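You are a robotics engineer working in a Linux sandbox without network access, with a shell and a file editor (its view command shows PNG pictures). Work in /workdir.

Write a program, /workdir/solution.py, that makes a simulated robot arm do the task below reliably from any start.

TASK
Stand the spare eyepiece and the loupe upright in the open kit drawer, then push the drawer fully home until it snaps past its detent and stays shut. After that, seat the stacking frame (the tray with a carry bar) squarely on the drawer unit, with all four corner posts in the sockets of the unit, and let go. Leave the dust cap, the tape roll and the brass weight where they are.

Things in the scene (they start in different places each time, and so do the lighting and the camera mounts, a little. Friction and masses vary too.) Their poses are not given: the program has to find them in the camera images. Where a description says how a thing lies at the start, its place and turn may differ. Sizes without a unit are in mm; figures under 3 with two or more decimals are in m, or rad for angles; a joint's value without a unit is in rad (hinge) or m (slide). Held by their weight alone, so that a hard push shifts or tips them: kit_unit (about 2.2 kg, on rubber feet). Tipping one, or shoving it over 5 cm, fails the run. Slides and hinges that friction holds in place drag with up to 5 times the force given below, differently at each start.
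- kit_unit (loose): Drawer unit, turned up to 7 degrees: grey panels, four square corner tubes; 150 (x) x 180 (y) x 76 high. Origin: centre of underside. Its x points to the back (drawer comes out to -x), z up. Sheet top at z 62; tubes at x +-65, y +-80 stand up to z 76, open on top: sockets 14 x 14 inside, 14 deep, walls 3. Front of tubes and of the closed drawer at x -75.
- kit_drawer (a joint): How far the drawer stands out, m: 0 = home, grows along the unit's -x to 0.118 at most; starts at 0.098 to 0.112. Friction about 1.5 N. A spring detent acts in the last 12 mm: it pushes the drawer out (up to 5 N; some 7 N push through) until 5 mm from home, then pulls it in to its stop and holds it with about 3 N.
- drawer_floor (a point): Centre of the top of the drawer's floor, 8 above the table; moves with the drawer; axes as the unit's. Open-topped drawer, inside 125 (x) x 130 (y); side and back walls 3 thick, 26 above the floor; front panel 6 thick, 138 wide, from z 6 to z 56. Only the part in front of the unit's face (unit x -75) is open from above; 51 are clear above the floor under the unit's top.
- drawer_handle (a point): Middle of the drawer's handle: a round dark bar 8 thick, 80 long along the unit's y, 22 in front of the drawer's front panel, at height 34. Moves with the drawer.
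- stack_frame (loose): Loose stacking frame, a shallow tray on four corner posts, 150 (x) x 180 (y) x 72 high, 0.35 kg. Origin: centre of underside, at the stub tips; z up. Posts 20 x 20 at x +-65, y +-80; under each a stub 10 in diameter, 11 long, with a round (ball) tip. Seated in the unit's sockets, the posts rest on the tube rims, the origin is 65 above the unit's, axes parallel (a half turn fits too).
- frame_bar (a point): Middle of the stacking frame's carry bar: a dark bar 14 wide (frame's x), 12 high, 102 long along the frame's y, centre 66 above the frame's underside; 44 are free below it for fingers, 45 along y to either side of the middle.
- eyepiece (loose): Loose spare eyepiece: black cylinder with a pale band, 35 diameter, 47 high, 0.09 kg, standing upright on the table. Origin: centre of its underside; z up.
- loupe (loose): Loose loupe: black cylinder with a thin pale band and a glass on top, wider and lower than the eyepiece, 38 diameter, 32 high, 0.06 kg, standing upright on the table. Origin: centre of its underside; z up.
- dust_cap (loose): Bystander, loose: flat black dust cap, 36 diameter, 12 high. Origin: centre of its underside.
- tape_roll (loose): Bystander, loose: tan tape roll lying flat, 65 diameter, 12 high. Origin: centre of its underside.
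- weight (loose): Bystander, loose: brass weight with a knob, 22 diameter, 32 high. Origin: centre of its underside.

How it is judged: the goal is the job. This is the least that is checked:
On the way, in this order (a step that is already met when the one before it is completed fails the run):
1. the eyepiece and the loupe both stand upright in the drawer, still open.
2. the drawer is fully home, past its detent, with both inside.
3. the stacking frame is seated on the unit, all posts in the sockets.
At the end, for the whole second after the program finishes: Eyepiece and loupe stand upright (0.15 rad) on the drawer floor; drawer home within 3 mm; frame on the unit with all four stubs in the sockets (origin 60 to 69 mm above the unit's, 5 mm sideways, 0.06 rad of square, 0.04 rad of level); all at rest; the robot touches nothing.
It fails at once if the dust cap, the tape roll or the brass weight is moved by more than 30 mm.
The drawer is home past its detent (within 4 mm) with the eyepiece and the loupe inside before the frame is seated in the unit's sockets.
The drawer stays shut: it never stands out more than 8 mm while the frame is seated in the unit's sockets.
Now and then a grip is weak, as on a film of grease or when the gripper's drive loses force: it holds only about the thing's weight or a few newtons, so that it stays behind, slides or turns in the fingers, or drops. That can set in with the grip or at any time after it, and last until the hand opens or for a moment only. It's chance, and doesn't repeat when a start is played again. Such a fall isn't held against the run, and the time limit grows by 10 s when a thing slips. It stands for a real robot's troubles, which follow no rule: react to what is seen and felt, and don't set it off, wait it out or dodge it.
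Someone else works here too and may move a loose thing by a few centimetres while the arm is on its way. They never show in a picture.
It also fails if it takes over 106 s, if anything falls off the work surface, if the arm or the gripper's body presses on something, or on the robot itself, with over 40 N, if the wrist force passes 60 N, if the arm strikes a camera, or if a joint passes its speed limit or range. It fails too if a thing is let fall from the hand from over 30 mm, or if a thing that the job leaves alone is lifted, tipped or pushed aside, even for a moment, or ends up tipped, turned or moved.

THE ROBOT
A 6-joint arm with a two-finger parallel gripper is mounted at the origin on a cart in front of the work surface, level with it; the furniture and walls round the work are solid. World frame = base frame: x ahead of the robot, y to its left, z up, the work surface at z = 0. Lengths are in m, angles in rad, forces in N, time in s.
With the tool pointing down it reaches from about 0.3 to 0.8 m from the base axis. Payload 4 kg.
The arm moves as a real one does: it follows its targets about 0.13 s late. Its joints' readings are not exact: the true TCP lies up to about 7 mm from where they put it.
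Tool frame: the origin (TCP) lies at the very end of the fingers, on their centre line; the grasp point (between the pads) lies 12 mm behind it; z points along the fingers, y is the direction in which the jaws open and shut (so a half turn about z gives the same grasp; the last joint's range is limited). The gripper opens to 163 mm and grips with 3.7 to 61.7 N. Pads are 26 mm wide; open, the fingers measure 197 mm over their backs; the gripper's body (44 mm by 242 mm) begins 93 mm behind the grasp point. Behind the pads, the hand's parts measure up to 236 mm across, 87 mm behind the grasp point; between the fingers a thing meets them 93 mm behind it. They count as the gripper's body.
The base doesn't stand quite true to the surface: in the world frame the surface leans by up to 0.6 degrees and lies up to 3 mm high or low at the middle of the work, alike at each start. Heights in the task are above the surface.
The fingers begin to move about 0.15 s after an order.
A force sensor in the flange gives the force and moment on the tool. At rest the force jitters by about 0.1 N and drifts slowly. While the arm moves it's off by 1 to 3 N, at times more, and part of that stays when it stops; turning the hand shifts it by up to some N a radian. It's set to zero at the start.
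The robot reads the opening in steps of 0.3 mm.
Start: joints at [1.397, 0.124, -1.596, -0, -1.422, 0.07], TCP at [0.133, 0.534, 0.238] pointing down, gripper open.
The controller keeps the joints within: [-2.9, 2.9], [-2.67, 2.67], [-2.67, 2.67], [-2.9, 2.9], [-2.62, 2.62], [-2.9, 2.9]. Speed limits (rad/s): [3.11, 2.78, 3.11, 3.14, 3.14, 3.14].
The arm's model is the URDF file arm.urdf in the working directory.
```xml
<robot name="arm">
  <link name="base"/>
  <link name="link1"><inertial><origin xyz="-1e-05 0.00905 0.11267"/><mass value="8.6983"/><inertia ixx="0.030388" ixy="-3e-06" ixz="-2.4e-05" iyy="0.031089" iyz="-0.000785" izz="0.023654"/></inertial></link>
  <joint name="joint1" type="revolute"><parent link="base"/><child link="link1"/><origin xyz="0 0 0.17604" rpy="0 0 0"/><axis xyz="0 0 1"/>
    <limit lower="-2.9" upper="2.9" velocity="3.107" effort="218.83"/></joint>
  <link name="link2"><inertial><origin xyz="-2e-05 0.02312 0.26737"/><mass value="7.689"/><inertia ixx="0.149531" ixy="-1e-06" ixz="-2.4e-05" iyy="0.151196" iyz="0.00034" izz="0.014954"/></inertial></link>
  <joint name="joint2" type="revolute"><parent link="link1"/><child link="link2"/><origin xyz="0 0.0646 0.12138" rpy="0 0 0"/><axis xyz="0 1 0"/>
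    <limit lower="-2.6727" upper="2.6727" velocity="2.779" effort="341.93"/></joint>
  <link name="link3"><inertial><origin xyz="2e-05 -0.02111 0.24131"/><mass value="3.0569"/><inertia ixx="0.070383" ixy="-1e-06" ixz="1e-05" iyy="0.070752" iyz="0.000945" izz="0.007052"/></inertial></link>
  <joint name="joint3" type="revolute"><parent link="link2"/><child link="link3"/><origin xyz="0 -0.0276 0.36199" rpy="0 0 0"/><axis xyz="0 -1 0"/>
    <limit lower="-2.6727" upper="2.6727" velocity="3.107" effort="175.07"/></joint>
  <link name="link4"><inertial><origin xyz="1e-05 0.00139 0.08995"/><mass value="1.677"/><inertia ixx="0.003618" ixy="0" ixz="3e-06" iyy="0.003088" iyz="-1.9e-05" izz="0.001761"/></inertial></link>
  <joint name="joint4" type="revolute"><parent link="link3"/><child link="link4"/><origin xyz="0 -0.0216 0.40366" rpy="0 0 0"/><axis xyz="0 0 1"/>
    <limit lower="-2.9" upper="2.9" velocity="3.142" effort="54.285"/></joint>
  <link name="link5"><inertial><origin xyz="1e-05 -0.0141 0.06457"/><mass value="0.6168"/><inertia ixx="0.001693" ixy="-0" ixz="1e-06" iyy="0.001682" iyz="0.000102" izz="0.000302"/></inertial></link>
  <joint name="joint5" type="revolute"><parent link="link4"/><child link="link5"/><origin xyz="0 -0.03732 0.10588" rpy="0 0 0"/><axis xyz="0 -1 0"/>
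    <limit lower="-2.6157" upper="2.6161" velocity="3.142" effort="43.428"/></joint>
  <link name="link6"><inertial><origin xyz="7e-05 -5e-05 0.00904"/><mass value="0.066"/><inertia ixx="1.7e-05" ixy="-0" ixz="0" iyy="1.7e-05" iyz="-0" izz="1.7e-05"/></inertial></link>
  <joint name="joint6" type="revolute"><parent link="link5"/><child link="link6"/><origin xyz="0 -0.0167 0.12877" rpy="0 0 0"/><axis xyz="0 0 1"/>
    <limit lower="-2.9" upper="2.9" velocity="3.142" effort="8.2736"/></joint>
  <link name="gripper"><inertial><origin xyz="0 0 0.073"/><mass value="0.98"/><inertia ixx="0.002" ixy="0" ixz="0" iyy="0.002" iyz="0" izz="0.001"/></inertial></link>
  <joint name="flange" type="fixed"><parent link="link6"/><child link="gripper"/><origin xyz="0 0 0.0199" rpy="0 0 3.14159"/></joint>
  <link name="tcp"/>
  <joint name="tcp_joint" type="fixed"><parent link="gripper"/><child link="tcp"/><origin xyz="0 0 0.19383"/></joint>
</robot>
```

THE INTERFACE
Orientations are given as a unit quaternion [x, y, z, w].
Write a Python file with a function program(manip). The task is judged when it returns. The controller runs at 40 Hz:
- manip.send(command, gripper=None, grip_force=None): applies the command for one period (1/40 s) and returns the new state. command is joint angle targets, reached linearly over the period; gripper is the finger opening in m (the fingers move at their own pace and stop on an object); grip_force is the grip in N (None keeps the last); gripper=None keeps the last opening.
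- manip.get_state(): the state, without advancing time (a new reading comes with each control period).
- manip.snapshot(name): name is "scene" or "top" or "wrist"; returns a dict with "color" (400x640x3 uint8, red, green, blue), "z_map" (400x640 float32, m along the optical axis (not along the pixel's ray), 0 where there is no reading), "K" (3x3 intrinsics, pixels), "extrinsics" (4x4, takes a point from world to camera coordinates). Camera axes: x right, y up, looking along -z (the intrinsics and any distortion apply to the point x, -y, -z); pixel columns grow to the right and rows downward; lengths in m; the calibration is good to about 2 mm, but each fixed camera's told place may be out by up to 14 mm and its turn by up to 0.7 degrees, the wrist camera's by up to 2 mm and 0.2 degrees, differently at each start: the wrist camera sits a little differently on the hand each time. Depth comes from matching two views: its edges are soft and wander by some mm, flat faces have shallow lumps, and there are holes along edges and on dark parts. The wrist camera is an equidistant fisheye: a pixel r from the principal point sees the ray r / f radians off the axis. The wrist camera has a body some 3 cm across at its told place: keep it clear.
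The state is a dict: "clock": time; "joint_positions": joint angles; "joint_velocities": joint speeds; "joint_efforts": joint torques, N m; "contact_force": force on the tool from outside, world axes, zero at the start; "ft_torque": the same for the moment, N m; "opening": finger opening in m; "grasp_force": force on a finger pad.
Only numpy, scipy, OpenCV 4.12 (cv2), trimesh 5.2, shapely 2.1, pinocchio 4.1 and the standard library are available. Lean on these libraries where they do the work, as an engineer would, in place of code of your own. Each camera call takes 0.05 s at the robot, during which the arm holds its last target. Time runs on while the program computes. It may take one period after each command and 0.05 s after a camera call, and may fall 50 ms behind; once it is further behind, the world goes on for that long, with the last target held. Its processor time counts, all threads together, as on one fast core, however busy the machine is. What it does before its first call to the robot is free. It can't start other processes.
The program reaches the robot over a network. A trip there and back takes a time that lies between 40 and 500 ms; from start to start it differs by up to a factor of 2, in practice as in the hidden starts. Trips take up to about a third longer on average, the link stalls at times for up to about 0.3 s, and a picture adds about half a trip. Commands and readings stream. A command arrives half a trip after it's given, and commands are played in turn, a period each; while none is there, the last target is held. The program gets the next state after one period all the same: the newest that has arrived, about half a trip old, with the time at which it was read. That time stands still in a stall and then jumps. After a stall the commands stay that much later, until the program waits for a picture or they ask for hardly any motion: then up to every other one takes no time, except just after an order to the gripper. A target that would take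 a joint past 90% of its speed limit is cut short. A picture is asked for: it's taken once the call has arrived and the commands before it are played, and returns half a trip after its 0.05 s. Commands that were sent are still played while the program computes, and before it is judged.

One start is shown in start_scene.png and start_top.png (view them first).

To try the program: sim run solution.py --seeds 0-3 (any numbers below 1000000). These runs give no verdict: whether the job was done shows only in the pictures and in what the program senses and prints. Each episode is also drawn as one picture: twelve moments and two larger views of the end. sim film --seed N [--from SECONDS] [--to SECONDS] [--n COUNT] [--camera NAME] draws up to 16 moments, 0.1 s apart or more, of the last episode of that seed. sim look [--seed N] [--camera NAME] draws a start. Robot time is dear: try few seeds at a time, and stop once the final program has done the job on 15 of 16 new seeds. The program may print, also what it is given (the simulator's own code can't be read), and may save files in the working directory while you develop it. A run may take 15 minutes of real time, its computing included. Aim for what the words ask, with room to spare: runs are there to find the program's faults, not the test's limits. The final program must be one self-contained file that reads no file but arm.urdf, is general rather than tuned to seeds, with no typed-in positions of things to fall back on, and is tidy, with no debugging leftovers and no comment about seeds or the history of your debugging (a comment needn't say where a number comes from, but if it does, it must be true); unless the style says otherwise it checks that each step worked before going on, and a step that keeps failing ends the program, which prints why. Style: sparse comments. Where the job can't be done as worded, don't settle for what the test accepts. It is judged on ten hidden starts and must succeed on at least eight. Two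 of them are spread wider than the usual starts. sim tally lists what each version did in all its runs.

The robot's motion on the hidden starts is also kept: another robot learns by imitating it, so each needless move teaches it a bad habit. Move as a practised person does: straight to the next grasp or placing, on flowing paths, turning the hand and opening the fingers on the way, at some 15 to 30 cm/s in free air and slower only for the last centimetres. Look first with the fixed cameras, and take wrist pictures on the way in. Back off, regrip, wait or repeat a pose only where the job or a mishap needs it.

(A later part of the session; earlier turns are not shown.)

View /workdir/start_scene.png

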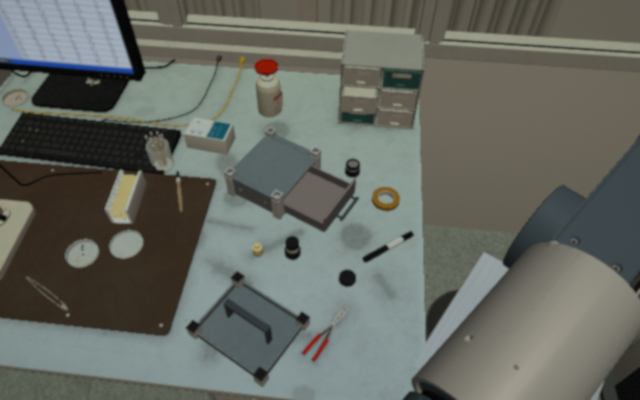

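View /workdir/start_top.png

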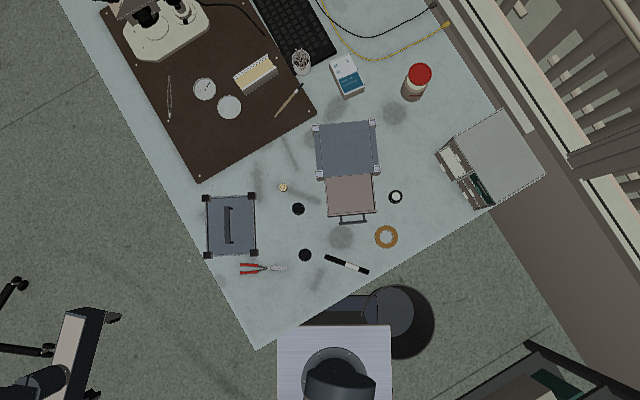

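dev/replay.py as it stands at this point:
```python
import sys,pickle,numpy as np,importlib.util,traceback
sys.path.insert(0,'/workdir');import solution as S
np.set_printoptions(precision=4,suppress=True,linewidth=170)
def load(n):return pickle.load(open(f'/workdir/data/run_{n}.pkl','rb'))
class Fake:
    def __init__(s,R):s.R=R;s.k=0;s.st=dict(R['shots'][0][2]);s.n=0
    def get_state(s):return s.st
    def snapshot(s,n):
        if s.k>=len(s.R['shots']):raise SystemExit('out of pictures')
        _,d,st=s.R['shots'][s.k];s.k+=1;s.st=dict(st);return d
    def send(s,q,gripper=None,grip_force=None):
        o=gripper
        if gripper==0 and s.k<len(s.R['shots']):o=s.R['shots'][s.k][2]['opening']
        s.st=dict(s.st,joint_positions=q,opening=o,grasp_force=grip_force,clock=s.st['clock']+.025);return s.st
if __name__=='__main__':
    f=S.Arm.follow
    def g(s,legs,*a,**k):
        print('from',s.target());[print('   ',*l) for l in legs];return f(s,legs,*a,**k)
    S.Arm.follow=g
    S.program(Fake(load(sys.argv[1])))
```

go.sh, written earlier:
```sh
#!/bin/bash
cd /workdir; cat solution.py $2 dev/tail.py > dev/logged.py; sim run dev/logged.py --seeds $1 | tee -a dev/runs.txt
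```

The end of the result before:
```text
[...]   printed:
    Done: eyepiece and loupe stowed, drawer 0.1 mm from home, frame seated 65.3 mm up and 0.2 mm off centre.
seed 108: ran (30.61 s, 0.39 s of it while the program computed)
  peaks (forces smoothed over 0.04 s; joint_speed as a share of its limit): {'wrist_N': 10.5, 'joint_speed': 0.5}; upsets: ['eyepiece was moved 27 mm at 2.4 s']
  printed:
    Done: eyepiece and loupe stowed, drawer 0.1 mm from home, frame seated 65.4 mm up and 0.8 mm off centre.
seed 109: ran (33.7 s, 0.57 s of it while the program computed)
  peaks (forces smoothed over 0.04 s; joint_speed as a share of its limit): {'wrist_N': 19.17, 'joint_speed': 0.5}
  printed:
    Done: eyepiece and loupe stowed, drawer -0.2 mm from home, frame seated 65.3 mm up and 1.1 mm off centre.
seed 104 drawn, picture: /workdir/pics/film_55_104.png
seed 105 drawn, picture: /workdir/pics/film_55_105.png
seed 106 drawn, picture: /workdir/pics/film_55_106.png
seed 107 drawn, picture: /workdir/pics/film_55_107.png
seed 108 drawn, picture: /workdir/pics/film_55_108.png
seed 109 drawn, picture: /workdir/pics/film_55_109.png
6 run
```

```bash
cd /workdir && cat dev/go.sh; cat dev/logged.py | tail -60; cat dev/sum.py; dev/go.sh 107; tail -2 dev/runs.txt
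```

View /workdir/pics/film_55_107.png

```text
#!/bin/bash
cd /workdir; cat solution.py $2 dev/tail.py > dev/logged.py; sim run dev/logged.py --seeds $1 | tee -a dev/runs.txt

    def run(self):
        self.retry(self.fill_and_shut)
        self.retry(self.stack_frame)
        self.arm.follow([(raised(self.arm.target(), 0.07), 0.18)])
        x, y, z = 1000 * (inv(self.unit) @ self.frame)[:3, 3]
        print(f"Done: eyepiece and loupe stowed, drawer {1000 * self.stands_out:.1f} mm from home, "
              f"frame seated {z:.1f} mm up and {np.hypot(x, y):.1f} mm off centre.")


def program(manip):
    model = pin.buildModelFromUrdf("arm.urdf")
    try:
        Job(manip, model).run()
    except Failure as failure:
        print(f"Stopped: {failure}")

def _hook(M):
    send=M.send;S=dict(n=0,hold=False,p=None,left=0)
    def f(q,gripper=None,grip_force=None):
        a=M.job.arm;st=a.state
        hold=gripper==0 and st['opening']>.01 and st['grasp_force']>10
        p=a.fk(st['joint_positions'])[:3,3]
        if hold and not S['hold'] and not S['left']:S['n']+=1;S['p']=p;S['w']=st['opening']
        S['hold']=hold
        if hold and S['n'] in _DROPS and np.linalg.norm((p-S['p'])[:2])>_DROPS[S['n']]:
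            del _DROPS[S['n']];S['left']=7;print('injected drop at',st['clock'],p.round(3))
        if S['left']:S['left']-=1;gripper=S['w']+.006
        return send(q,gripper=gripper,grip_force=grip_force)
    M.send=f
_DROPS={3:0.255}

# ---- development logging
import pickle as _pk, time as _tm, traceback as _tb, os as _os
_real=program
class _M:
    def __init__(s,m):s.m=m;s.log=[];s.shots=[];s.calls=[];s.t=0
    def get_state(s):return s.m.get_state()
    def send(s,q,gripper=None,grip_force=None):
        st=s.m.send(q,gripper=gripper,grip_force=grip_force);s.log.append((np.array(q),gripper,st));s.t=st['clock'];return st
    def snapshot(s,n):
        d=s.m.snapshot(n);st=s.m.get_state();s.t=st['clock'];s.shots.append((n,d,st));return d
def _trace(name,M):
    f=globals()[name]
    def g(view,*a,**k):
        r=f(view,*a,**k);M.calls.append((name,len(M.shots)-1,M.t,[getattr(x,'name',x) for x in a],r,view.surface,view.hand));return r
    globals()[name]=g
def program(manip):
    M=_M(manip)
    for n in('find_unit','find_frame','find_drawer','find_standing','find_in_hand','find_fallen','find_fallen_frame'):
        if n in globals():_trace(n,M)
    cm=Job.calibrate_mount
    def c(s):M.mount=cm(s);M.job=s;return M.mount
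    Job.calibrate_mount=c
    if '_hook' in globals():_hook(M)
    try:_real(M)
    except Exception:print(_tb.format_exc())
    finally:
        name='%x'%(_tm.time_ns()//1000%16**7);print('LOG',name)
        _pk.dump(dict(log=M.log,shots=M.shots,calls=M.calls,mount=M.mount),open('data/run_%s.pkl'%name,'wb'))
from replay import *
import re
txt=open('/workdir/dev/runs.txt').read()
runs=re.findall(r'seed (\d+): (?:(?!\nseed).)*?LOG (\w+)',txt,re.S)[-int(sys.argv[1]):]
for seed,n in runs:
    R=load(n);C=R['calls'];g=lambda nm:[c for c in C if c[0]==nm]
    U=[c[4] for c in g('find_unit') if c[4] is not None];F=[c for c in g('find_frame') if c[4] is not None]
    mv=[int(1000*S.distance(c[4],c[3][1])) for c in g('find_standing') if c[4] is not None and c[3][2]>.05]+[round(1000*S.distance(F[0][4],F[0][3][0])) if F else None]
    print('seed',seed,n,'moved',mv,'unit drift %.1f'%(1000*max(S.distance(u,U[-1]) for u in U)) if U else '','handle',[round(float(1000*c[4]),1) for c in g('find_drawer') if c[4] is not None],
      'held',[(S.coords(c[4])[[0,2,4]]*[1000,1000,57]).round(1).tolist() if c[4] is not None else None for c in g('find_in_hand')],'frame',(S.coords(S.inv(U[-1])@F[-1][4])*[1000,1000,1000,57.3,57.3,57.3]).round(1) if F else None)
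seed 107: ran (32.91 s, 0.75 s of it while the program computed)
  peaks (forces smoothed over 0.04 s; joint_speed as a share of its limit): {'wrist_N': 9.72, 'joint_speed': 0.36}
  printed:
    Done: eyepiece and loupe stowed, drawer 0.1 mm from home, frame seated 65.4 mm up and 0.1 mm off centre.
    LOG 994f914
seed 107 drawn, picture: /workdir/pics/film_56_107.png
1 run
seed 107 drawn, picture: /workdir/pics/film_56_107.png
1 run
```

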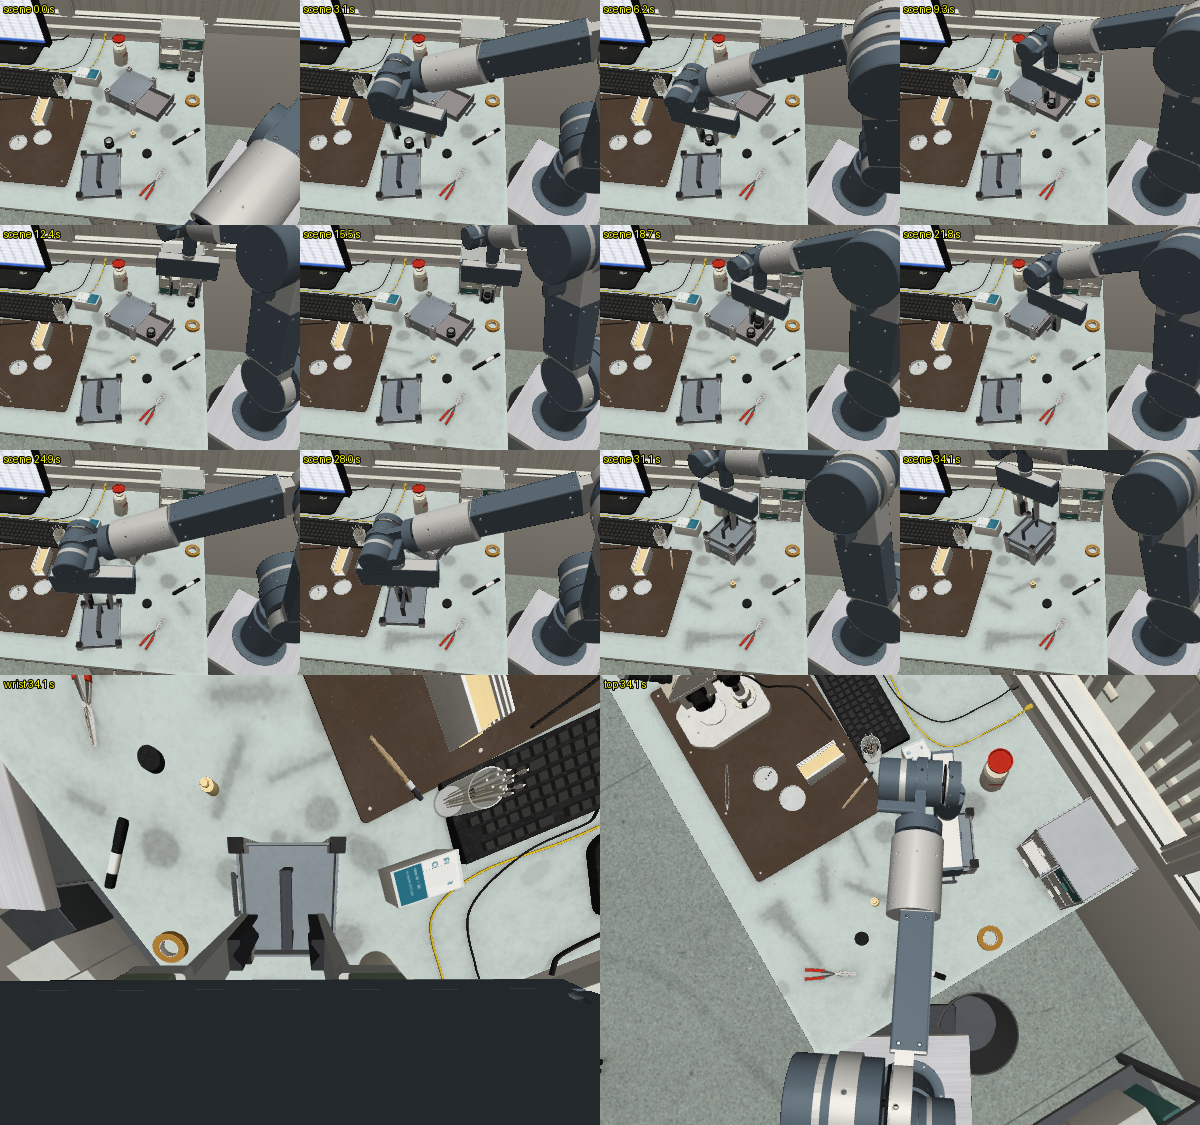

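```bash
cd /workdir && python3 dev/sum.py 1; python3 dev/rep.py 994f914 | tail -25; grep -E "peaks" dev/runs.txt | tail -30 | sed 's/.*: {/{/'
```

```text
seed 107 994f914 moved [4, 4, 1] unit drift 2.3 handle [102.7, 103.1, 105.6, 0.1] held [[-1.6, -8.8, -0.4], [-1.3, -7.6, 1.1]] frame [ 0.1  0.  65.4 -0.   0.  -0. ]
mount [ 0.0686 -0.017   0.1738]
2 3.8 find_unit  None
2 3.8 find_standing loupe [ 0.5514  0.1638  0.      0.     -0.      0.    ]
3 7.5 find_in_hand loupe [-0.0016  0.     -0.0088  0.     -0.0071 -0.    ]
3 7.5 find_unit  [ 0.6407 -0.096   0.      0.0531 -0.      0.    ]
3 7.5 find_drawer  0.10274771291017533
4 9.3 find_standing loupe [ 0.5166 -0.0717  0.008   1.6239 -0.      0.    ]
5 11.6 find_unit  [ 0.6391 -0.0979  0.      0.055  -0.      0.    ]
5 11.6 find_standing eyepiece [ 0.4726 -0.3394  0.     -0.     -0.      0.    ]
6 15.2 find_in_hand eyepiece [-0.0013  0.     -0.0076  0.      0.0192  0.    ]
6 15.2 find_unit  [ 0.6404 -0.0965  0.      0.0538 -0.      0.    ]
6 15.2 find_drawer  0.10311978000402451
7 16.9 find_standing eyepiece [ 0.5191 -0.1306  0.008   1.6246 -0.      0.    ]
8 18.6 find_unit  [ 0.6405 -0.096   0.      0.0538 -0.      0.    ]
8 18.6 find_drawer  0.10560175466537476
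8 18.6 find_standing loupe [ 0.515  -0.0727  0.008   0.0538 -0.      0.    ]
8 18.6 find_standing eyepiece [ 0.5176 -0.1299  0.008   0.0538 -0.      0.    ]
9 21.4 find_unit  [ 0.6409 -0.0961  0.      0.0538 -0.      0.    ]
9 21.4 find_drawer  5.458956956863603e-05
10 24.0 find_frame  [ 0.4853  0.2843 -0.0002  0.6771  0.0009 -0.0002]
11 28.2 find_frame  [ 0.5662 -0.099   0.0983  0.0556 -0.0035  0.0041]
11 28.2 find_unit  [ 0.6404 -0.096   0.      0.0532 -0.      0.    ]
12 30.6 find_frame  [ 0.6405 -0.096   0.0654  0.053   0.0008 -0.0008]
path dev when z<.05: max 4.4; overall 6.0
{'wrist_N': 0.05, 'joint_speed': 0.0}
{'wrist_N': 1.32, 'joint_speed': 0.19}
{'wrist_N': 1.86, 'joint_speed': 0.24}
{'wrist_N': 6.93, 'joint_speed': 0.42}
{'wrist_N': 9.22, 'joint_speed': 0.41}
{'wrist_N': 10.15, 'joint_speed': 0.44}
{'wrist_N': 8.01, 'joint_speed': 0.47}; upsets: ['eyepiece was moved 19 mm at 7.6 s']
{'wrist_N': 10.61, 'joint_speed': 0.47}; upsets: ['eyepiece was moved 25 mm at 6.2 s']
{'wrist_N': 8.22, 'joint_speed': 0.38}
{'wrist_N': 8.68, 'joint_speed': 0.28}
{'wrist_N': 11.37, 'joint_speed': 0.26}
{'wrist_N': 2.7, 'joint_speed': 0.33}
{'wrist_N': 2.15, 'joint_speed': 0.46}; upsets: ['eyepiece was moved 19 mm at 7.6 s']
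{'wrist_N': 10.06, 'joint_speed': 0.69}
{'wrist_N': 2.46, 'joint_speed': 0.48}; upsets: ['eyepiece was moved 19 mm at 7.7 s']
{'wrist_N': 10.82, 'joint_speed': 0.42}
{'wrist_N': 9.86, 'joint_speed': 0.81}; upsets: ['eyepiece was moved 16 mm at 3.3 s']
{'wrist_N': 8.8, 'joint_speed': 0.37}; upsets: ['eyepiece was moved 22 mm at 10.4 s']
{'wrist_N': 8.49, 'joint_speed': 0.34}
{'wrist_N': 22.48, 'joint_speed': 0.28}
{'wrist_N': 13.55, 'joint_speed': 0.45}
{'wrist_N': 10.42, 'joint_speed': 0.48}
{'wrist_N': 2.36, 'joint_speed': 0.57}; upsets: ['eyepiece was moved 32 mm at 6.6 s']
{'wrist_N': 60.16, 'joint_speed': 0.57}; upsets: ['eyepiece was moved 32 mm at 6.6 s']
{'wrist_N': 10.27, 'joint_speed': 0.57}; upsets: ['eyepiece was moved 32 mm at 6.7 s']
{'wrist_N': 11.42, 'joint_speed': 0.56}
{'wrist_N': 9.33, 'joint_speed': 0.32}
{'wrist_N': 8.31, 'joint_speed': 0.55}
{'wrist_N': 9.72, 'joint_speed': 0.36}
```

View /workdir/pics/b.png

```bash
cd /workdir/dev && cat > f.py <<'E'
from replay import *
R=load(sys.argv[1])
import pinocchio as pin
m=pin.buildModelFromUrdf('/workdir/arm.urdf');d=m.createData();i=m.getFrameId('tcp')
def fk(q):pin.framesForwardKinematics(m,d,np.array(q,float));return d.oMf[i].translation.copy()
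a,b=float(sys.argv[2]),float(sys.argv[3])
for q,g,st in R['log'][::2]:
    if a<st['clock']<b:print('%.2f'%st['clock'],(1000*fk(q)).round(1),(1000*fk(st['joint_positions'])).round(1),np.round(st['contact_force'],1),round(1000*st['opening'],1),round(st['grasp_force'],1))
E
python3 f.py 994f914 19.3 22; echo; python3 f.py 994f914 29.2 31.5
```

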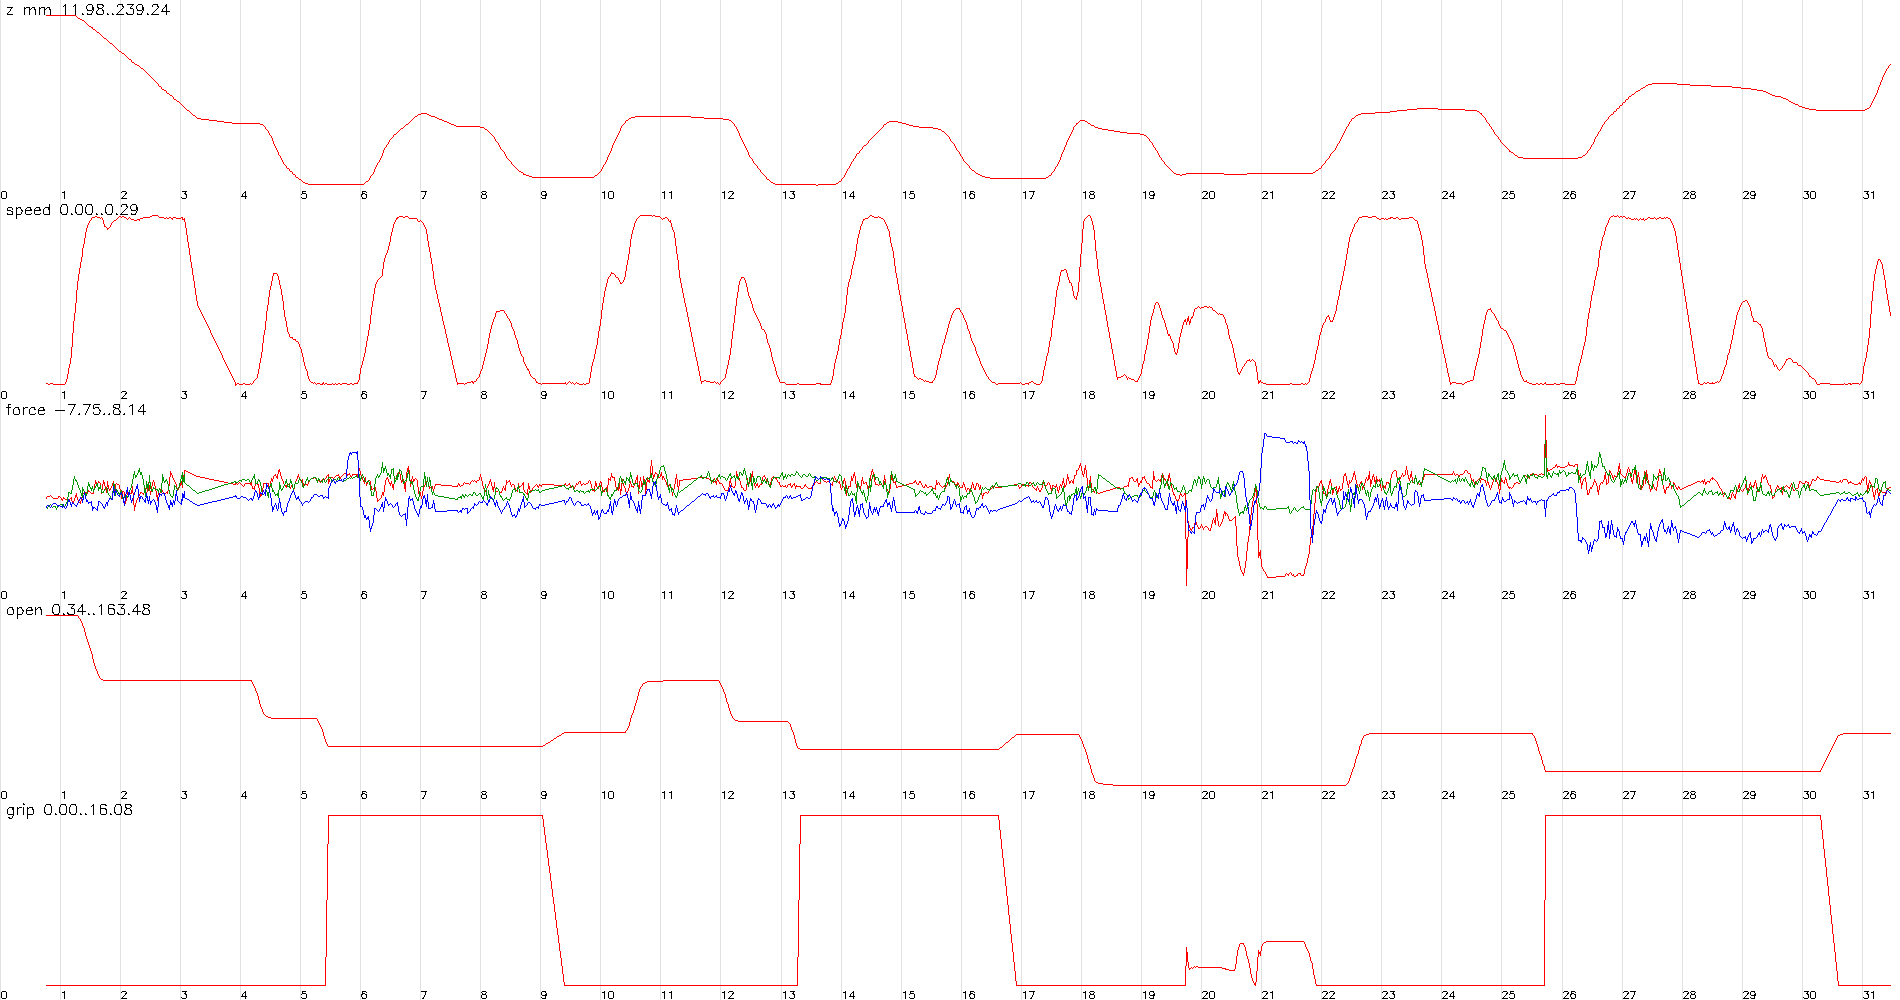

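```text
19.32 [ 410.8 -108.4   27.9] [ 403.9 -108.6   48.8] [1.9 1.2 0.5] 0.3 0.0
19.38 [ 413.7 -108.2   27.4] [ 403.4 -108.5   42. ] [ 2.1  1.3 -0.4] 0.3 0.0
19.43 [ 417.1 -108.    27.2] [ 403.8 -108.5   37.1] [ 1.5  2.1 -0.7] 0.3 0.0
19.46 [ 421.1 -107.8   27.2] [ 404.4 -108.5   34.3] [2.7 1.1 0.8] 0.3 0.0
19.52 [ 425.8 -107.6   27.2] [ 404.7 -108.1   29. ] [ 0.7  1.6 -0.3] 0.3 0.0
19.57 [ 431.1 -107.3   27.2] [ 405.7 -107.8   26.4] [ 0.1  1.4 -1. ] 0.3 0.0
19.62 [ 437.  -107.    27.2] [ 407.7 -107.7   25.4] [ 0.1  1.  -0.7] 0.3 0.0
19.68 [ 443.3 -106.6   27.2] [ 412.5 -107.7   25.5] [0.5 1.2 0.1] 0.3 0.0
19.73 [ 449.8 -106.3   27.2] [ 417.6 -107.7   26.3] [ 0.9  1.  -0.8] 0.3 0.0
19.77 [ 456.3 -105.9   27.2] [ 422.8 -107.6   27. ] [-1.8  0.9 -2.7] 0.3 1.7
19.82 [ 462.8 -105.6   27.1] [ 428.1 -107.4   27.2] [-2.6  1.  -2.9] 0.3 1.7
19.88 [ 469.3 -105.2   27.1] [ 434.  -107.1   27.2] [-2.2  2.1 -3. ] 0.3 1.7
19.92 [ 475.7 -104.9   27.1] [ 439.2 -106.9   27.1] [-2.   1.5 -1. ] 0.3 1.7
19.98 [ 482.2 -104.5   27.1] [ 446.8 -106.5   27. ] [-2.4  2.1 -0.9] 0.3 1.7
20.02 [ 488.6 -104.2   27.1] [ 453.2 -106.1   26.9] [-2.6  2.4 -0.3] 0.3 1.7
20.07 [ 494.7 -103.9   27.1] [ 458.7 -105.9   26.9] [-2.3  1.7 -0.3] 0.3 1.7
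20.12 [ 500.2 -103.6   27.1] [ 466.4 -105.5   26.8] [-2.7  2.   0.2] 0.3 1.7
20.18 [ 504.9 -103.3   27.1] [ 472.8 -105.1   26.8] [-1.9  1.2  0.4] 0.3 1.6
20.23 [ 508.6 -103.1   27.1] [ 479.1 -104.8   26.7] [-2.1  1.4  1. ] 0.3 1.6
20.27 [ 511.5 -103.    27.1] [ 485.2 -104.5   26.7] [-2.1  2.3  0.9] 0.3 1.6
20.32 [ 513.7 -102.8   27.1] [ 490.1 -104.2   26.7] [-2.2  0.3  1.2] 0.3 1.6
20.38 [ 515.6 -102.7   27. ] [ 496.9 -103.9   26.7] [-0.9  1.1  0.5] 0.3 1.6
20.40 [ 517.3 -102.6   27. ] [ 499.7 -103.7   26.7] [-1.   1.3  1.5] 0.3 1.5
20.47 [ 519.1 -102.5   27. ] [ 505.9 -103.4   26.6] [-1.7  1.5  0.6] 0.3 1.4
20.52 [ 520.7 -102.5   27. ] [ 509.9 -103.2   26.6] [-1.5  1.9  1.2] 0.3 1.4
20.57 [ 522.2 -102.4   27. ] [ 512.1 -103.    26.6] [-1.3  1.   1.5] 0.3 1.5
20.62 [ 523.4 -102.3   27. ] [ 513.6 -102.9   26.6] [-5.6 -1.3  2.8] 0.3 3.7
20.68 [ 524.3 -102.3   27. ] [ 514.7 -102.9   26.6] [-6.6 -0.9  2.9] 0.3 4.0
20.73 [ 524.8 -102.2   27. ] [ 516.3 -102.8   26.6] [-5.9 -0.3  0.9] 0.3 3.5
20.77 [ 525.1 -102.2   27. ] [ 517.9 -102.7   26.7] [-4.  -0.5 -0.1] 0.3 2.6
20.82 [ 525.2 -102.2   27. ] [ 520.  -102.6   26.8] [-1.6  0.2 -2.6] 0.3 1.3
20.88 [ 525.2 -102.2   27. ] [ 522.4 -102.5   27.1] [0.7 1.  0.1] 0.3 0.1
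20.92 [ 525.2 -102.2   27. ] [ 524.  -102.5   27.3] [1.4 1.4 0.3] 0.3 0.6
20.98 [ 525.2 -102.2   27. ] [ 524.2 -102.4   27.3] [-4.5 -0.6  2.1] 0.3 2.8
21.02 [ 525.2 -102.2   27. ] [ 524.2 -102.4   27.1] [-6.3 -0.7  5.4] 0.3 3.9
21.07 [ 525.2 -102.2   27. ] [ 524.2 -102.4   27. ] [-6.8 -0.5  6.3] 0.3 4.1
21.38 [ 525.2 -102.2   27. ] [ 524.2 -102.4   27.1] [-6.9 -0.6  5.9] 0.3 4.1
21.44 [ 525.2 -102.2   27.1] [ 524.2 -102.4   27.1] [-6.8 -0.4  5.5] 0.3 4.1
21.48 [ 525.  -102.2   27.2] [ 524.2 -102.4   27.1] [-6.6 -1.   5.7] 0.3 4.1
21.52 [ 524.5 -102.3   27.8] [ 524.2 -102.4   27.1] [-6.8 -0.7  5.5] 0.3 4.1
21.59 [ 523.5 -102.3   28.9] [ 524.2 -102.4   27.1] [-6.8 -0.9  5.5] 0.3 4.1
21.64 [ 522.2 -102.4   30.9] [ 524.2 -102.4   27.1] [-6.6 -0.6  5.6] 0.3 4.1
21.69 [ 520.7 -102.5   33.7] [ 524.2 -102.4   27.1] [-6.8 -0.4  5.5] 0.3 4.1
21.73 [ 519.3 -102.5   37.4] [ 524.2 -102.4   27.1] [-6.  -0.7  5.2] 0.3 3.7
21.79 [ 518.2 -102.6   41.9] [ 524.1 -102.4   27.2] [-4.6 -0.7  2.5] 0.3 2.9
21.84 [ 517.6 -102.6   47.2] [ 524.1 -102.4   27.9] [-2.9  1.1 -3.8] 0.3 1.9
21.89 [ 517.3 -102.7   53.4] [ 524.  -102.3   29.5] [ 0.5  1.  -1.4] 0.3 0.4
21.94 [ 517.3 -102.4   60.5] [ 523.4 -102.3   32.3] [ 1.3  1.3 -1.2] 0.3 0.0
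21.99 [ 517.2 -101.4   68.3] [ 521.9 -102.1   36. ] [ 2.  -0.3 -2. ] 0.3 0.0

29.26 [640.4 -95.8 130.5] [625.  -97.5 138.9] [ 1.   1.4 -3.2] 13.7 16.0
29.31 [640.4 -95.8 128.3] [630.1 -97.3 138.3] [ 1.5  1.9 -3.2] 13.7 16.0
29.36 [640.4 -95.8 126.3] [634.6 -97.1 137.3] [ 2.2  0.7 -2.9] 13.7 16.0
29.41 [640.4 -95.8 124.6] [637.8 -96.8 135.8] [ 2.2  0.6 -2.6] 13.7 16.0
29.45 [640.4 -95.8 122.9] [638.9 -96.5 134.2] [ 1.5  0.6 -2.3] 13.7 16.0
29.50 [640.4 -95.8 121.4] [638.9 -96.3 132. ] [ 0.3  0.6 -3. ] 13.7 16.0
29.56 [640.4 -95.8 119.9] [639.9 -96.2 130.6] [ 1.2  0.9 -3.6] 13.7 16.0
29.59 [640.4 -95.8 118.4] [640.8 -96.2 130.1] [ 1.5  1.1 -2.5] 13.7 16.0
29.66 [640.4 -95.8 116.9] [641.6 -96.2 128.8] [ 1.4  0.9 -2. ] 13.7 16.0
29.68 [640.4 -95.8 115.5] [641.6 -96.1 128.1] [ 1.2  1.4 -2.5] 13.7 16.0
29.74 [640.4 -95.8 114.3] [641.3 -96.  126. ] [ 1.5  1.  -2.3] 13.7 16.0
29.79 [640.4 -95.8 113.3] [641.  -96.  123.9] [ 1.3  0.4 -2.4] 13.7 16.0
29.86 [640.4 -95.8 112.6] [640.6 -95.9 121.1] [ 1.1  1.9 -2.3] 13.7 16.0
29.90 [640.4 -95.8 112.2] [640.5 -95.9 119.5] [ 1.3  1.1 -2.5] 13.7 16.0
29.96 [640.4 -95.8 112. ] [640.4 -95.9 117.4] [ 1.9  0.4 -2.9] 13.7 16.0
30.01 [640.4 -95.8 111.9] [640.4 -95.8 115.9] [ 1.7  1.3 -3. ] 13.7 16.0
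30.06 [640.4 -95.8 111.9] [640.3 -95.8 114.6] [ 2.   1.1 -2.9] 13.7 16.0
30.10 [640.4 -95.8 111.9] [640.3 -95.8 113.6] [ 1.9  1.5 -3.5] 13.7 16.0
30.15 [640.4 -95.8 111.9] [640.3 -95.8 112.8] [ 1.9  1.2 -3.3] 13.7 16.0
30.20 [640.4 -95.8 111.9] [640.3 -95.8 112.3] [ 2.   1.1 -3. ] 13.7 16.0
30.25 [640.4 -95.8 111.9] [640.3 -95.8 112.1] [ 2.4  0.9 -3. ] 13.7 16.0
30.31 [640.4 -95.8 111.9] [640.4 -95.8 112. ] [ 2.1  0.6 -2.7] 13.7 16.0
30.63 [640.4 -95.8 111.9] [640.5 -95.8 112.1] [2.  0.7 0. ] 48.6 0.0
30.68 [640.4 -95.8 112.1] [640.5 -95.8 112.1] [2.1 0.9 0.1] 49.6 0.0
30.73 [640.4 -95.8 112.9] [640.5 -95.8 112.1] [2.1 0.8 0.1] 49.9 0.0
30.77 [640.4 -95.8 114.9] [640.5 -95.8 112.1] [1.7 0.9 0.2] 49.9 0.0
30.81 [640.4 -95.8 118.6] [640.6 -95.8 112.1] [1.8 0.8 0.4] 49.9 0.0
30.88 [640.4 -95.8 123.9] [640.6 -95.8 112.1] [1.7 0.7 0.1] 49.9 0.0
30.92 [640.4 -95.9 130.9] [640.6 -95.8 112.1] [1.6 0.9 0.2] 49.9 0.0
30.98 [640.4 -95.9 139.1] [640.6 -95.8 112.1] [1.7 0.8 0.3] 49.9 0.0
31.02 [640.5 -95.9 147.9] [640.1 -95.8 112.1] [2.  0.7 0. ] 49.9 0.0
31.07 [640.5 -95.9 156.6] [638.7 -95.7 112.7] [ 2.3  1.1 -0.9] 49.9 0.0
31.12 [640.5 -95.9 164.5] [637.3 -95.5 115.5] [ 2.   1.  -0.9] 49.9 0.0
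31.16 [640.5 -95.9 171.2] [637.  -95.5 120.1] [ 1.6  1.5 -0.7] 49.9 0.0
31.23 [640.5 -95.9 176.2] [638.  -95.6 131. ] [ 1.1  2.2 -0.3] 49.9 0.0
31.27 [640.5 -95.9 179.4] [639.2 -95.7 141. ] [0.4 1.4 0.5] 49.9 0.0
31.33 [640.5 -95.9 181.1] [640.6 -95.8 153.1] [ 0.9  1.5 -0.4] 49.9 0.0
31.38 [640.5 -95.9 181.8] [641.4 -95.9 162.5] [0.9 1.9 0.7] 49.9 0.0
31.42 [640.5 -95.9 181.9] [641.8 -95.9 167.9] [1.3 1.2 1.1] 49.9 0.0
```

```bash
cd /workdir && sim run solution.py --seeds 110-115
```

```text
seed 110: ran (34.18 s, 0.51 s of it while the program computed)
  peaks (forces smoothed over 0.04 s; joint_speed as a share of its limit): {'wrist_N': 11.54, 'joint_speed': 0.37}
  printed:
    12.9 s: the grip is weak, gripping again
    Done: eyepiece and loupe stowed, drawer 0.2 mm from home, frame seated 65.4 mm up and 0.1 mm off centre.
seed 111: ran (37.0 s, 0.7 s of it while the program computed)
  peaks (forces smoothed over 0.04 s; joint_speed as a share of its limit): {'wrist_N': 14.53, 'joint_speed': 0.35}
  printed:
    26.7 s: the frame slipped out of the fingers
    Done: eyepiece and loupe stowed, drawer 0.0 mm from home, frame seated 65.7 mm up and 0.4 mm off centre.
seed 112: ran (32.92 s, 0.57 s of it while the program computed)
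  peaks (forces smoothed over 0.04 s; joint_speed as a share of its limit): {'wrist_N': 14.75, 'joint_speed': 0.58}
  printed:
    Done: eyepiece and loupe stowed, drawer 1.3 mm from home, frame seated 65.2 mm up and 0.4 mm off centre.
seed 113: ran (31.96 s, 0.47 s of it while the program computed)
  peaks (forces smoothed over 0.04 s; joint_speed as a share of its limit): {'wrist_N': 11.07, 'joint_speed': 0.46}
  printed:
    Done: eyepiece and loupe stowed, drawer 0.0 mm from home, frame seated 65.5 mm up and 0.1 mm off centre.
seed 114: ran (37.4 s, 0.54 s of it while the program computed)
  peaks (forces smoothed over 0.04 s; joint_speed as a share of its limit): {'wrist_N': 18.48, 'joint_speed': 0.55}
  printed:
    22.1 s: the drawer still stands out 2 mm
    Done: eyepiece and loupe stowed, drawer 1.1 mm from home, frame seated 66.2 mm up and 0.2 mm off centre.
seed 115: ran (33.83 s, 0.52 s of it while the program computed)
  peaks (forces smoothed over 0.04 s; joint_speed as a share of its limit): {'wrist_N': 16.93, 'joint_speed': 0.53}
  printed:
    Done: eyepiece and loupe stowed, drawer 0.1 mm from home, frame seated 65.7 mm up and 0.3 mm off centre.
seed 110 drawn, picture: /workdir/pics/film_62_110.png
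seed 111 drawn, picture: /workdir/pics/film_62_111.png
seed 112 drawn, picture: /workdir/pics/film_62_112.png
seed 113 drawn, picture: /workdir/pics/film_62_113.png
seed 114 drawn, picture: /workdir/pics/film_62_114.png
seed 115 drawn, picture: /workdir/pics/film_62_115.png
6 run
```

View /workdir/pics/film_62_114.png

View /workdir/pics/film_62_111.png

```bash
cd /workdir && sim film --seed 114 --from 19 --to 27 --n 16; sim film --seed 111 --from 25 --to 30 --n 16; sim tally | tail -40
```

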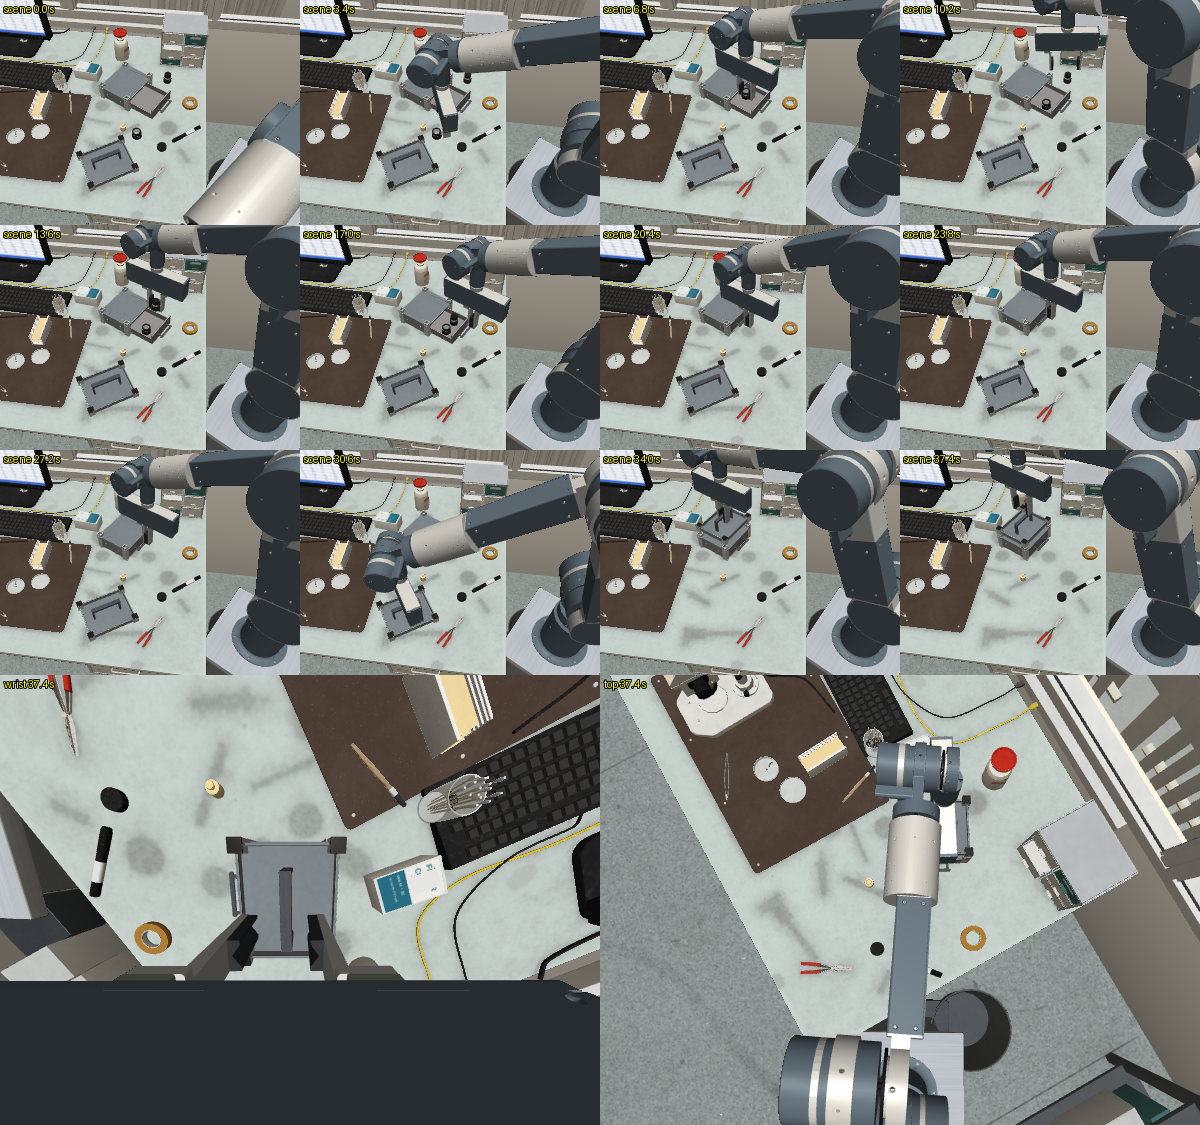

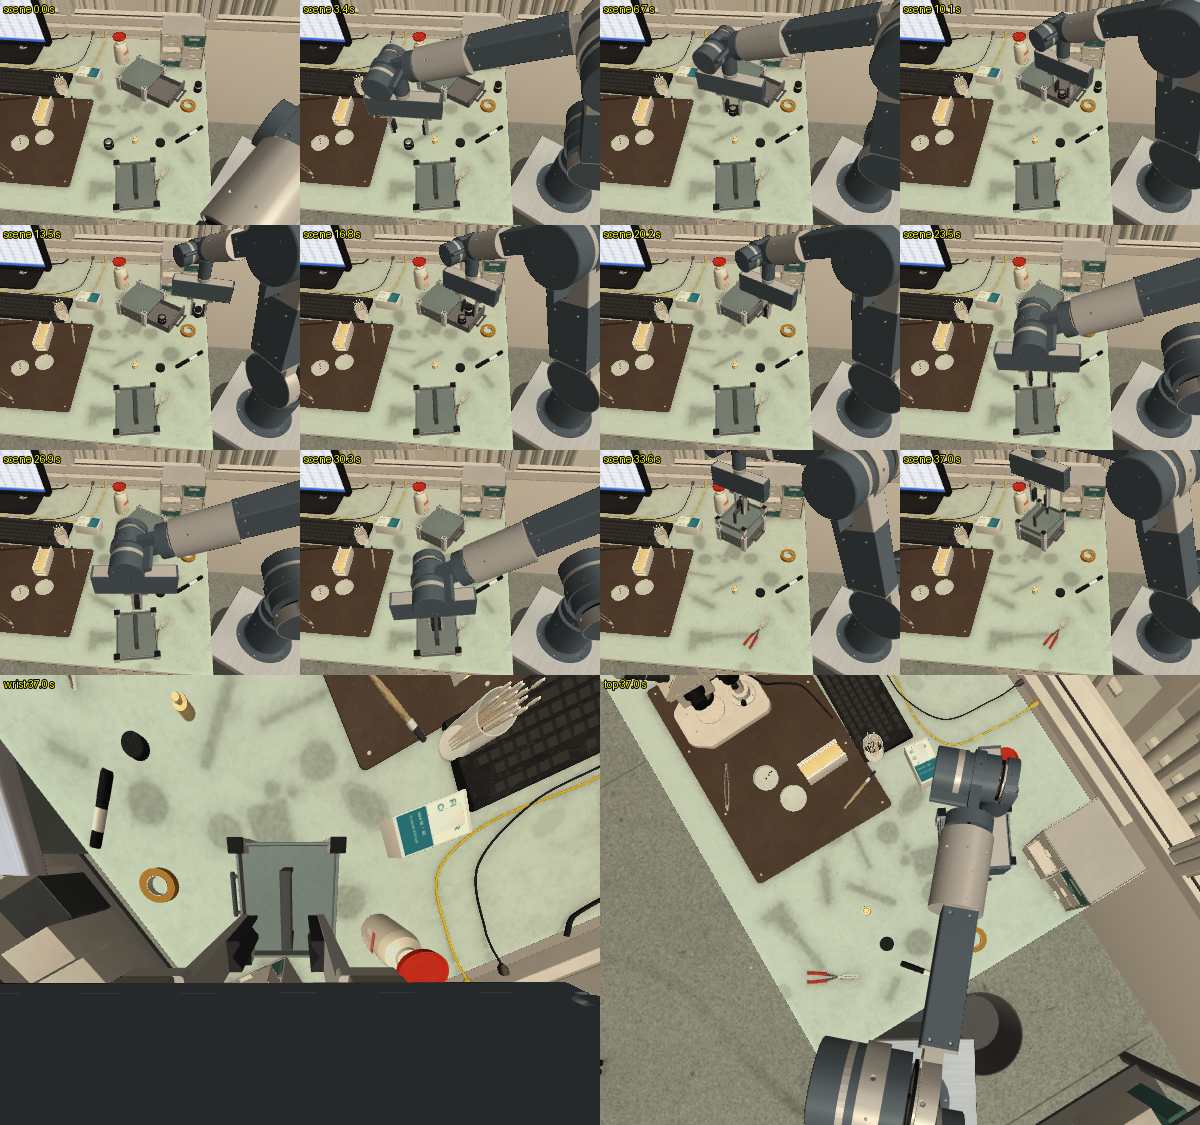

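```text
picture: /workdir/pics/part_0_114.png
picture: /workdir/pics/part_1_111.png
versions 1-9: 28 runs
version 10, dev/logged.py: 2 runs, on seeds 1-2; peak wrist force 3 N, highest fall 57 mm, largest shift of a thing to be left alone 0 mm
version 11, dev/logged.py: 2 runs, on seeds 1-2; peak wrist force 10 N, highest fall 49 mm, largest shift of a thing to be left alone 0 mm
version 12, dev/logged.py: 2 runs, on seeds 7-8; peak wrist force 11 N, highest fall 62 mm, largest shift of a thing to be left alone 0 mm
version 13, dev/logged.py: 1 runs, on seeds 9; peak wrist force 9 N, highest fall 54 mm, largest shift of a thing to be left alone 2 mm
version 14, dev/logged.py: 2 runs, on seeds 10-11; peak wrist force 22 N, highest fall 19 mm, largest shift of a thing to be left alone 0 mm
version 15, dev/logged.py: 1 runs, on seeds 11; peak wrist force 14 N, highest fall 19 mm, largest shift of a thing to be left alone 0 mm
version 16, dev/logged.py: 2 runs, on seeds 12-13; peak wrist force 10 N, highest fall 39 mm, largest shift of a thing to be left alone 0 mm
version 17, dev/logged.py: 1 runs, on seeds 13; peak wrist force 60 N, highest fall 45 mm, largest shift of a thing to be left alone 0 mm
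version 18, dev/logged.py: 3 runs, on seeds 13-15; peak wrist force 11 N, highest fall 0 mm, largest shift of a thing to be left alone 0 mm
version 19, dev/logged.py: 1 runs, on seeds 11; peak wrist force 8 N, highest fall 24 mm, largest shift of a thing to be left alone 0 mm
version 20, solution.py as it stands: 16 runs, on seeds 100-115; peak wrist force 26 N, highest fall 0 mm, largest shift of a thing to be left alone 0 mm
version 21, dev/logged.py: 1 runs, on seeds 107; peak wrist force 10 N, highest fall 0 mm, largest shift of a thing to be left alone 0 mm
```

View /workdir/pics/part_0_114.png

View /workdir/pics/part_1_111.png

```bash
cd /workdir && sim film --seed 114 --from 19.5 --to 27 --n 8 --camera wrist
```

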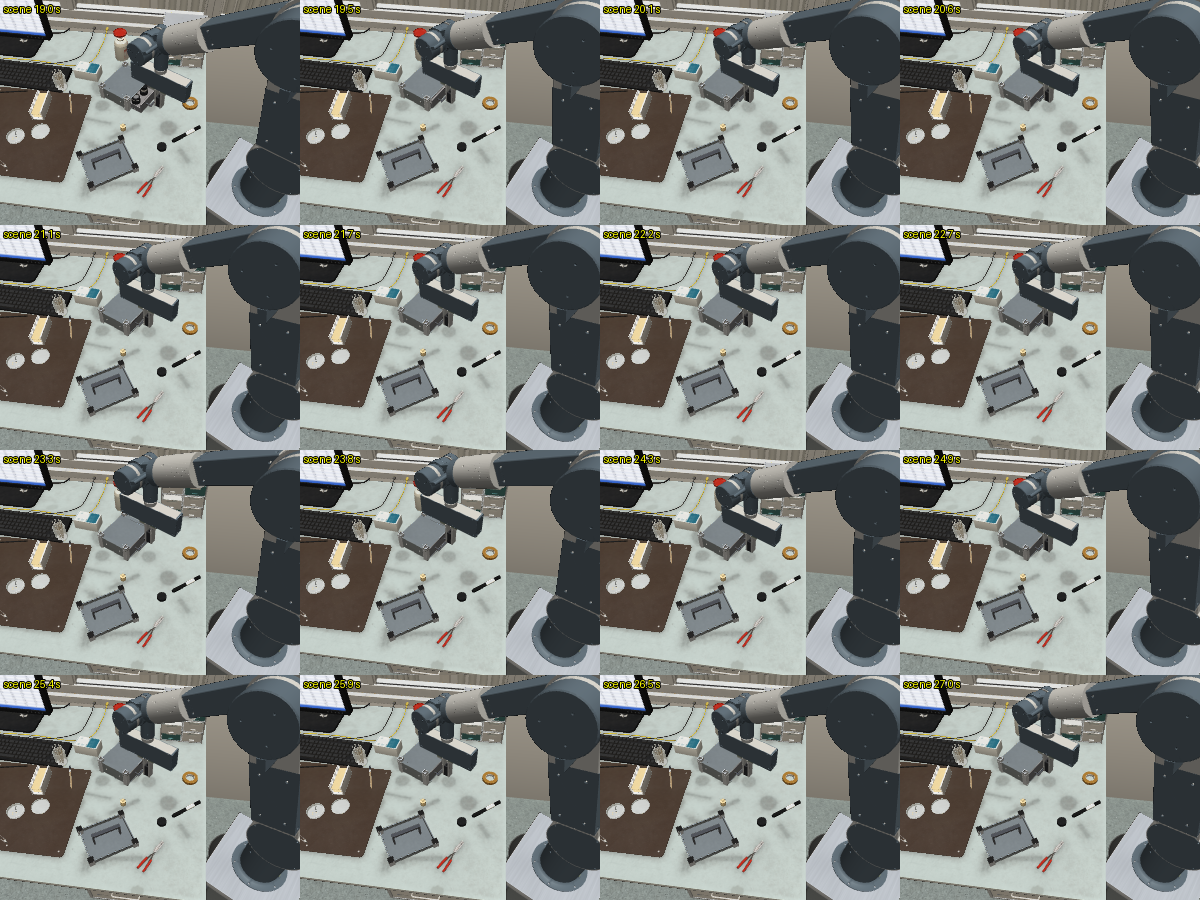

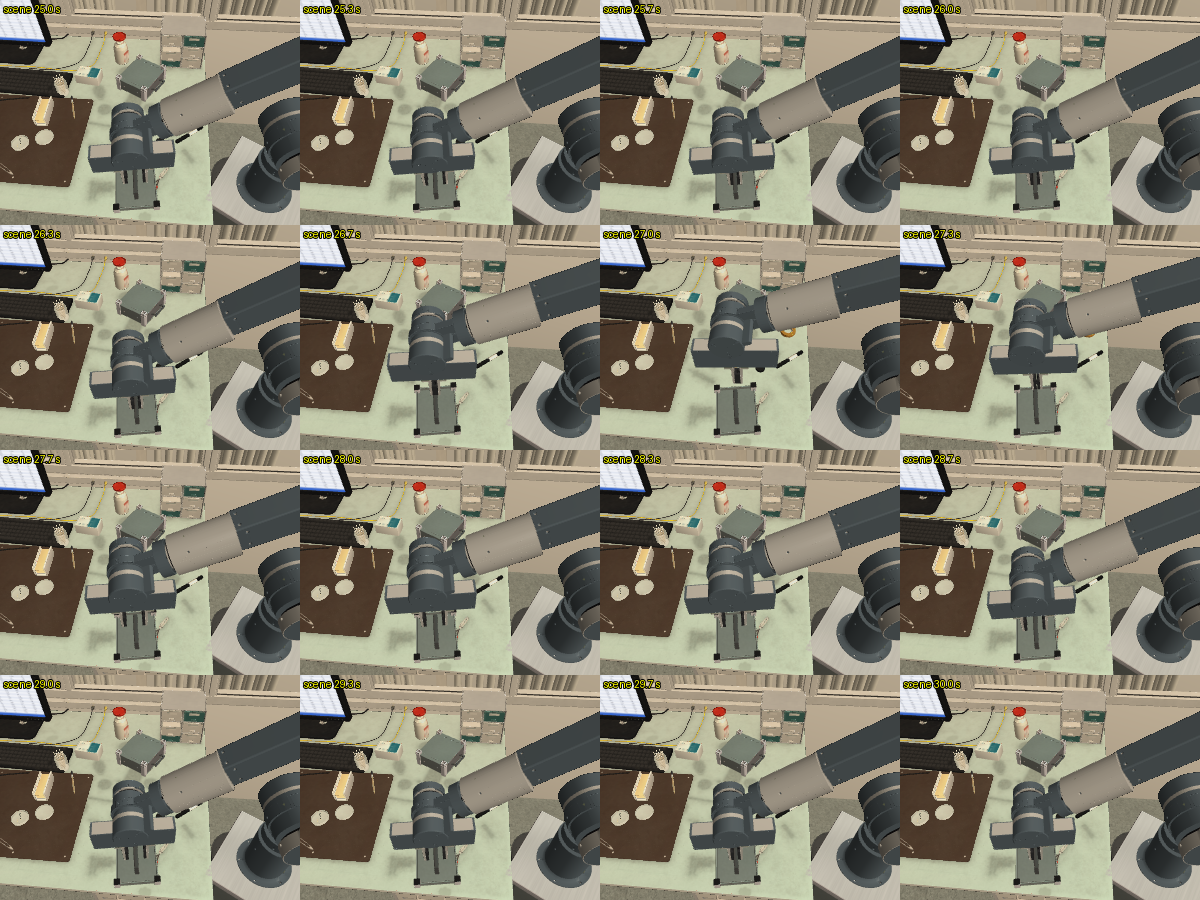

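```text
picture: /workdir/pics/part_2_114.png
```

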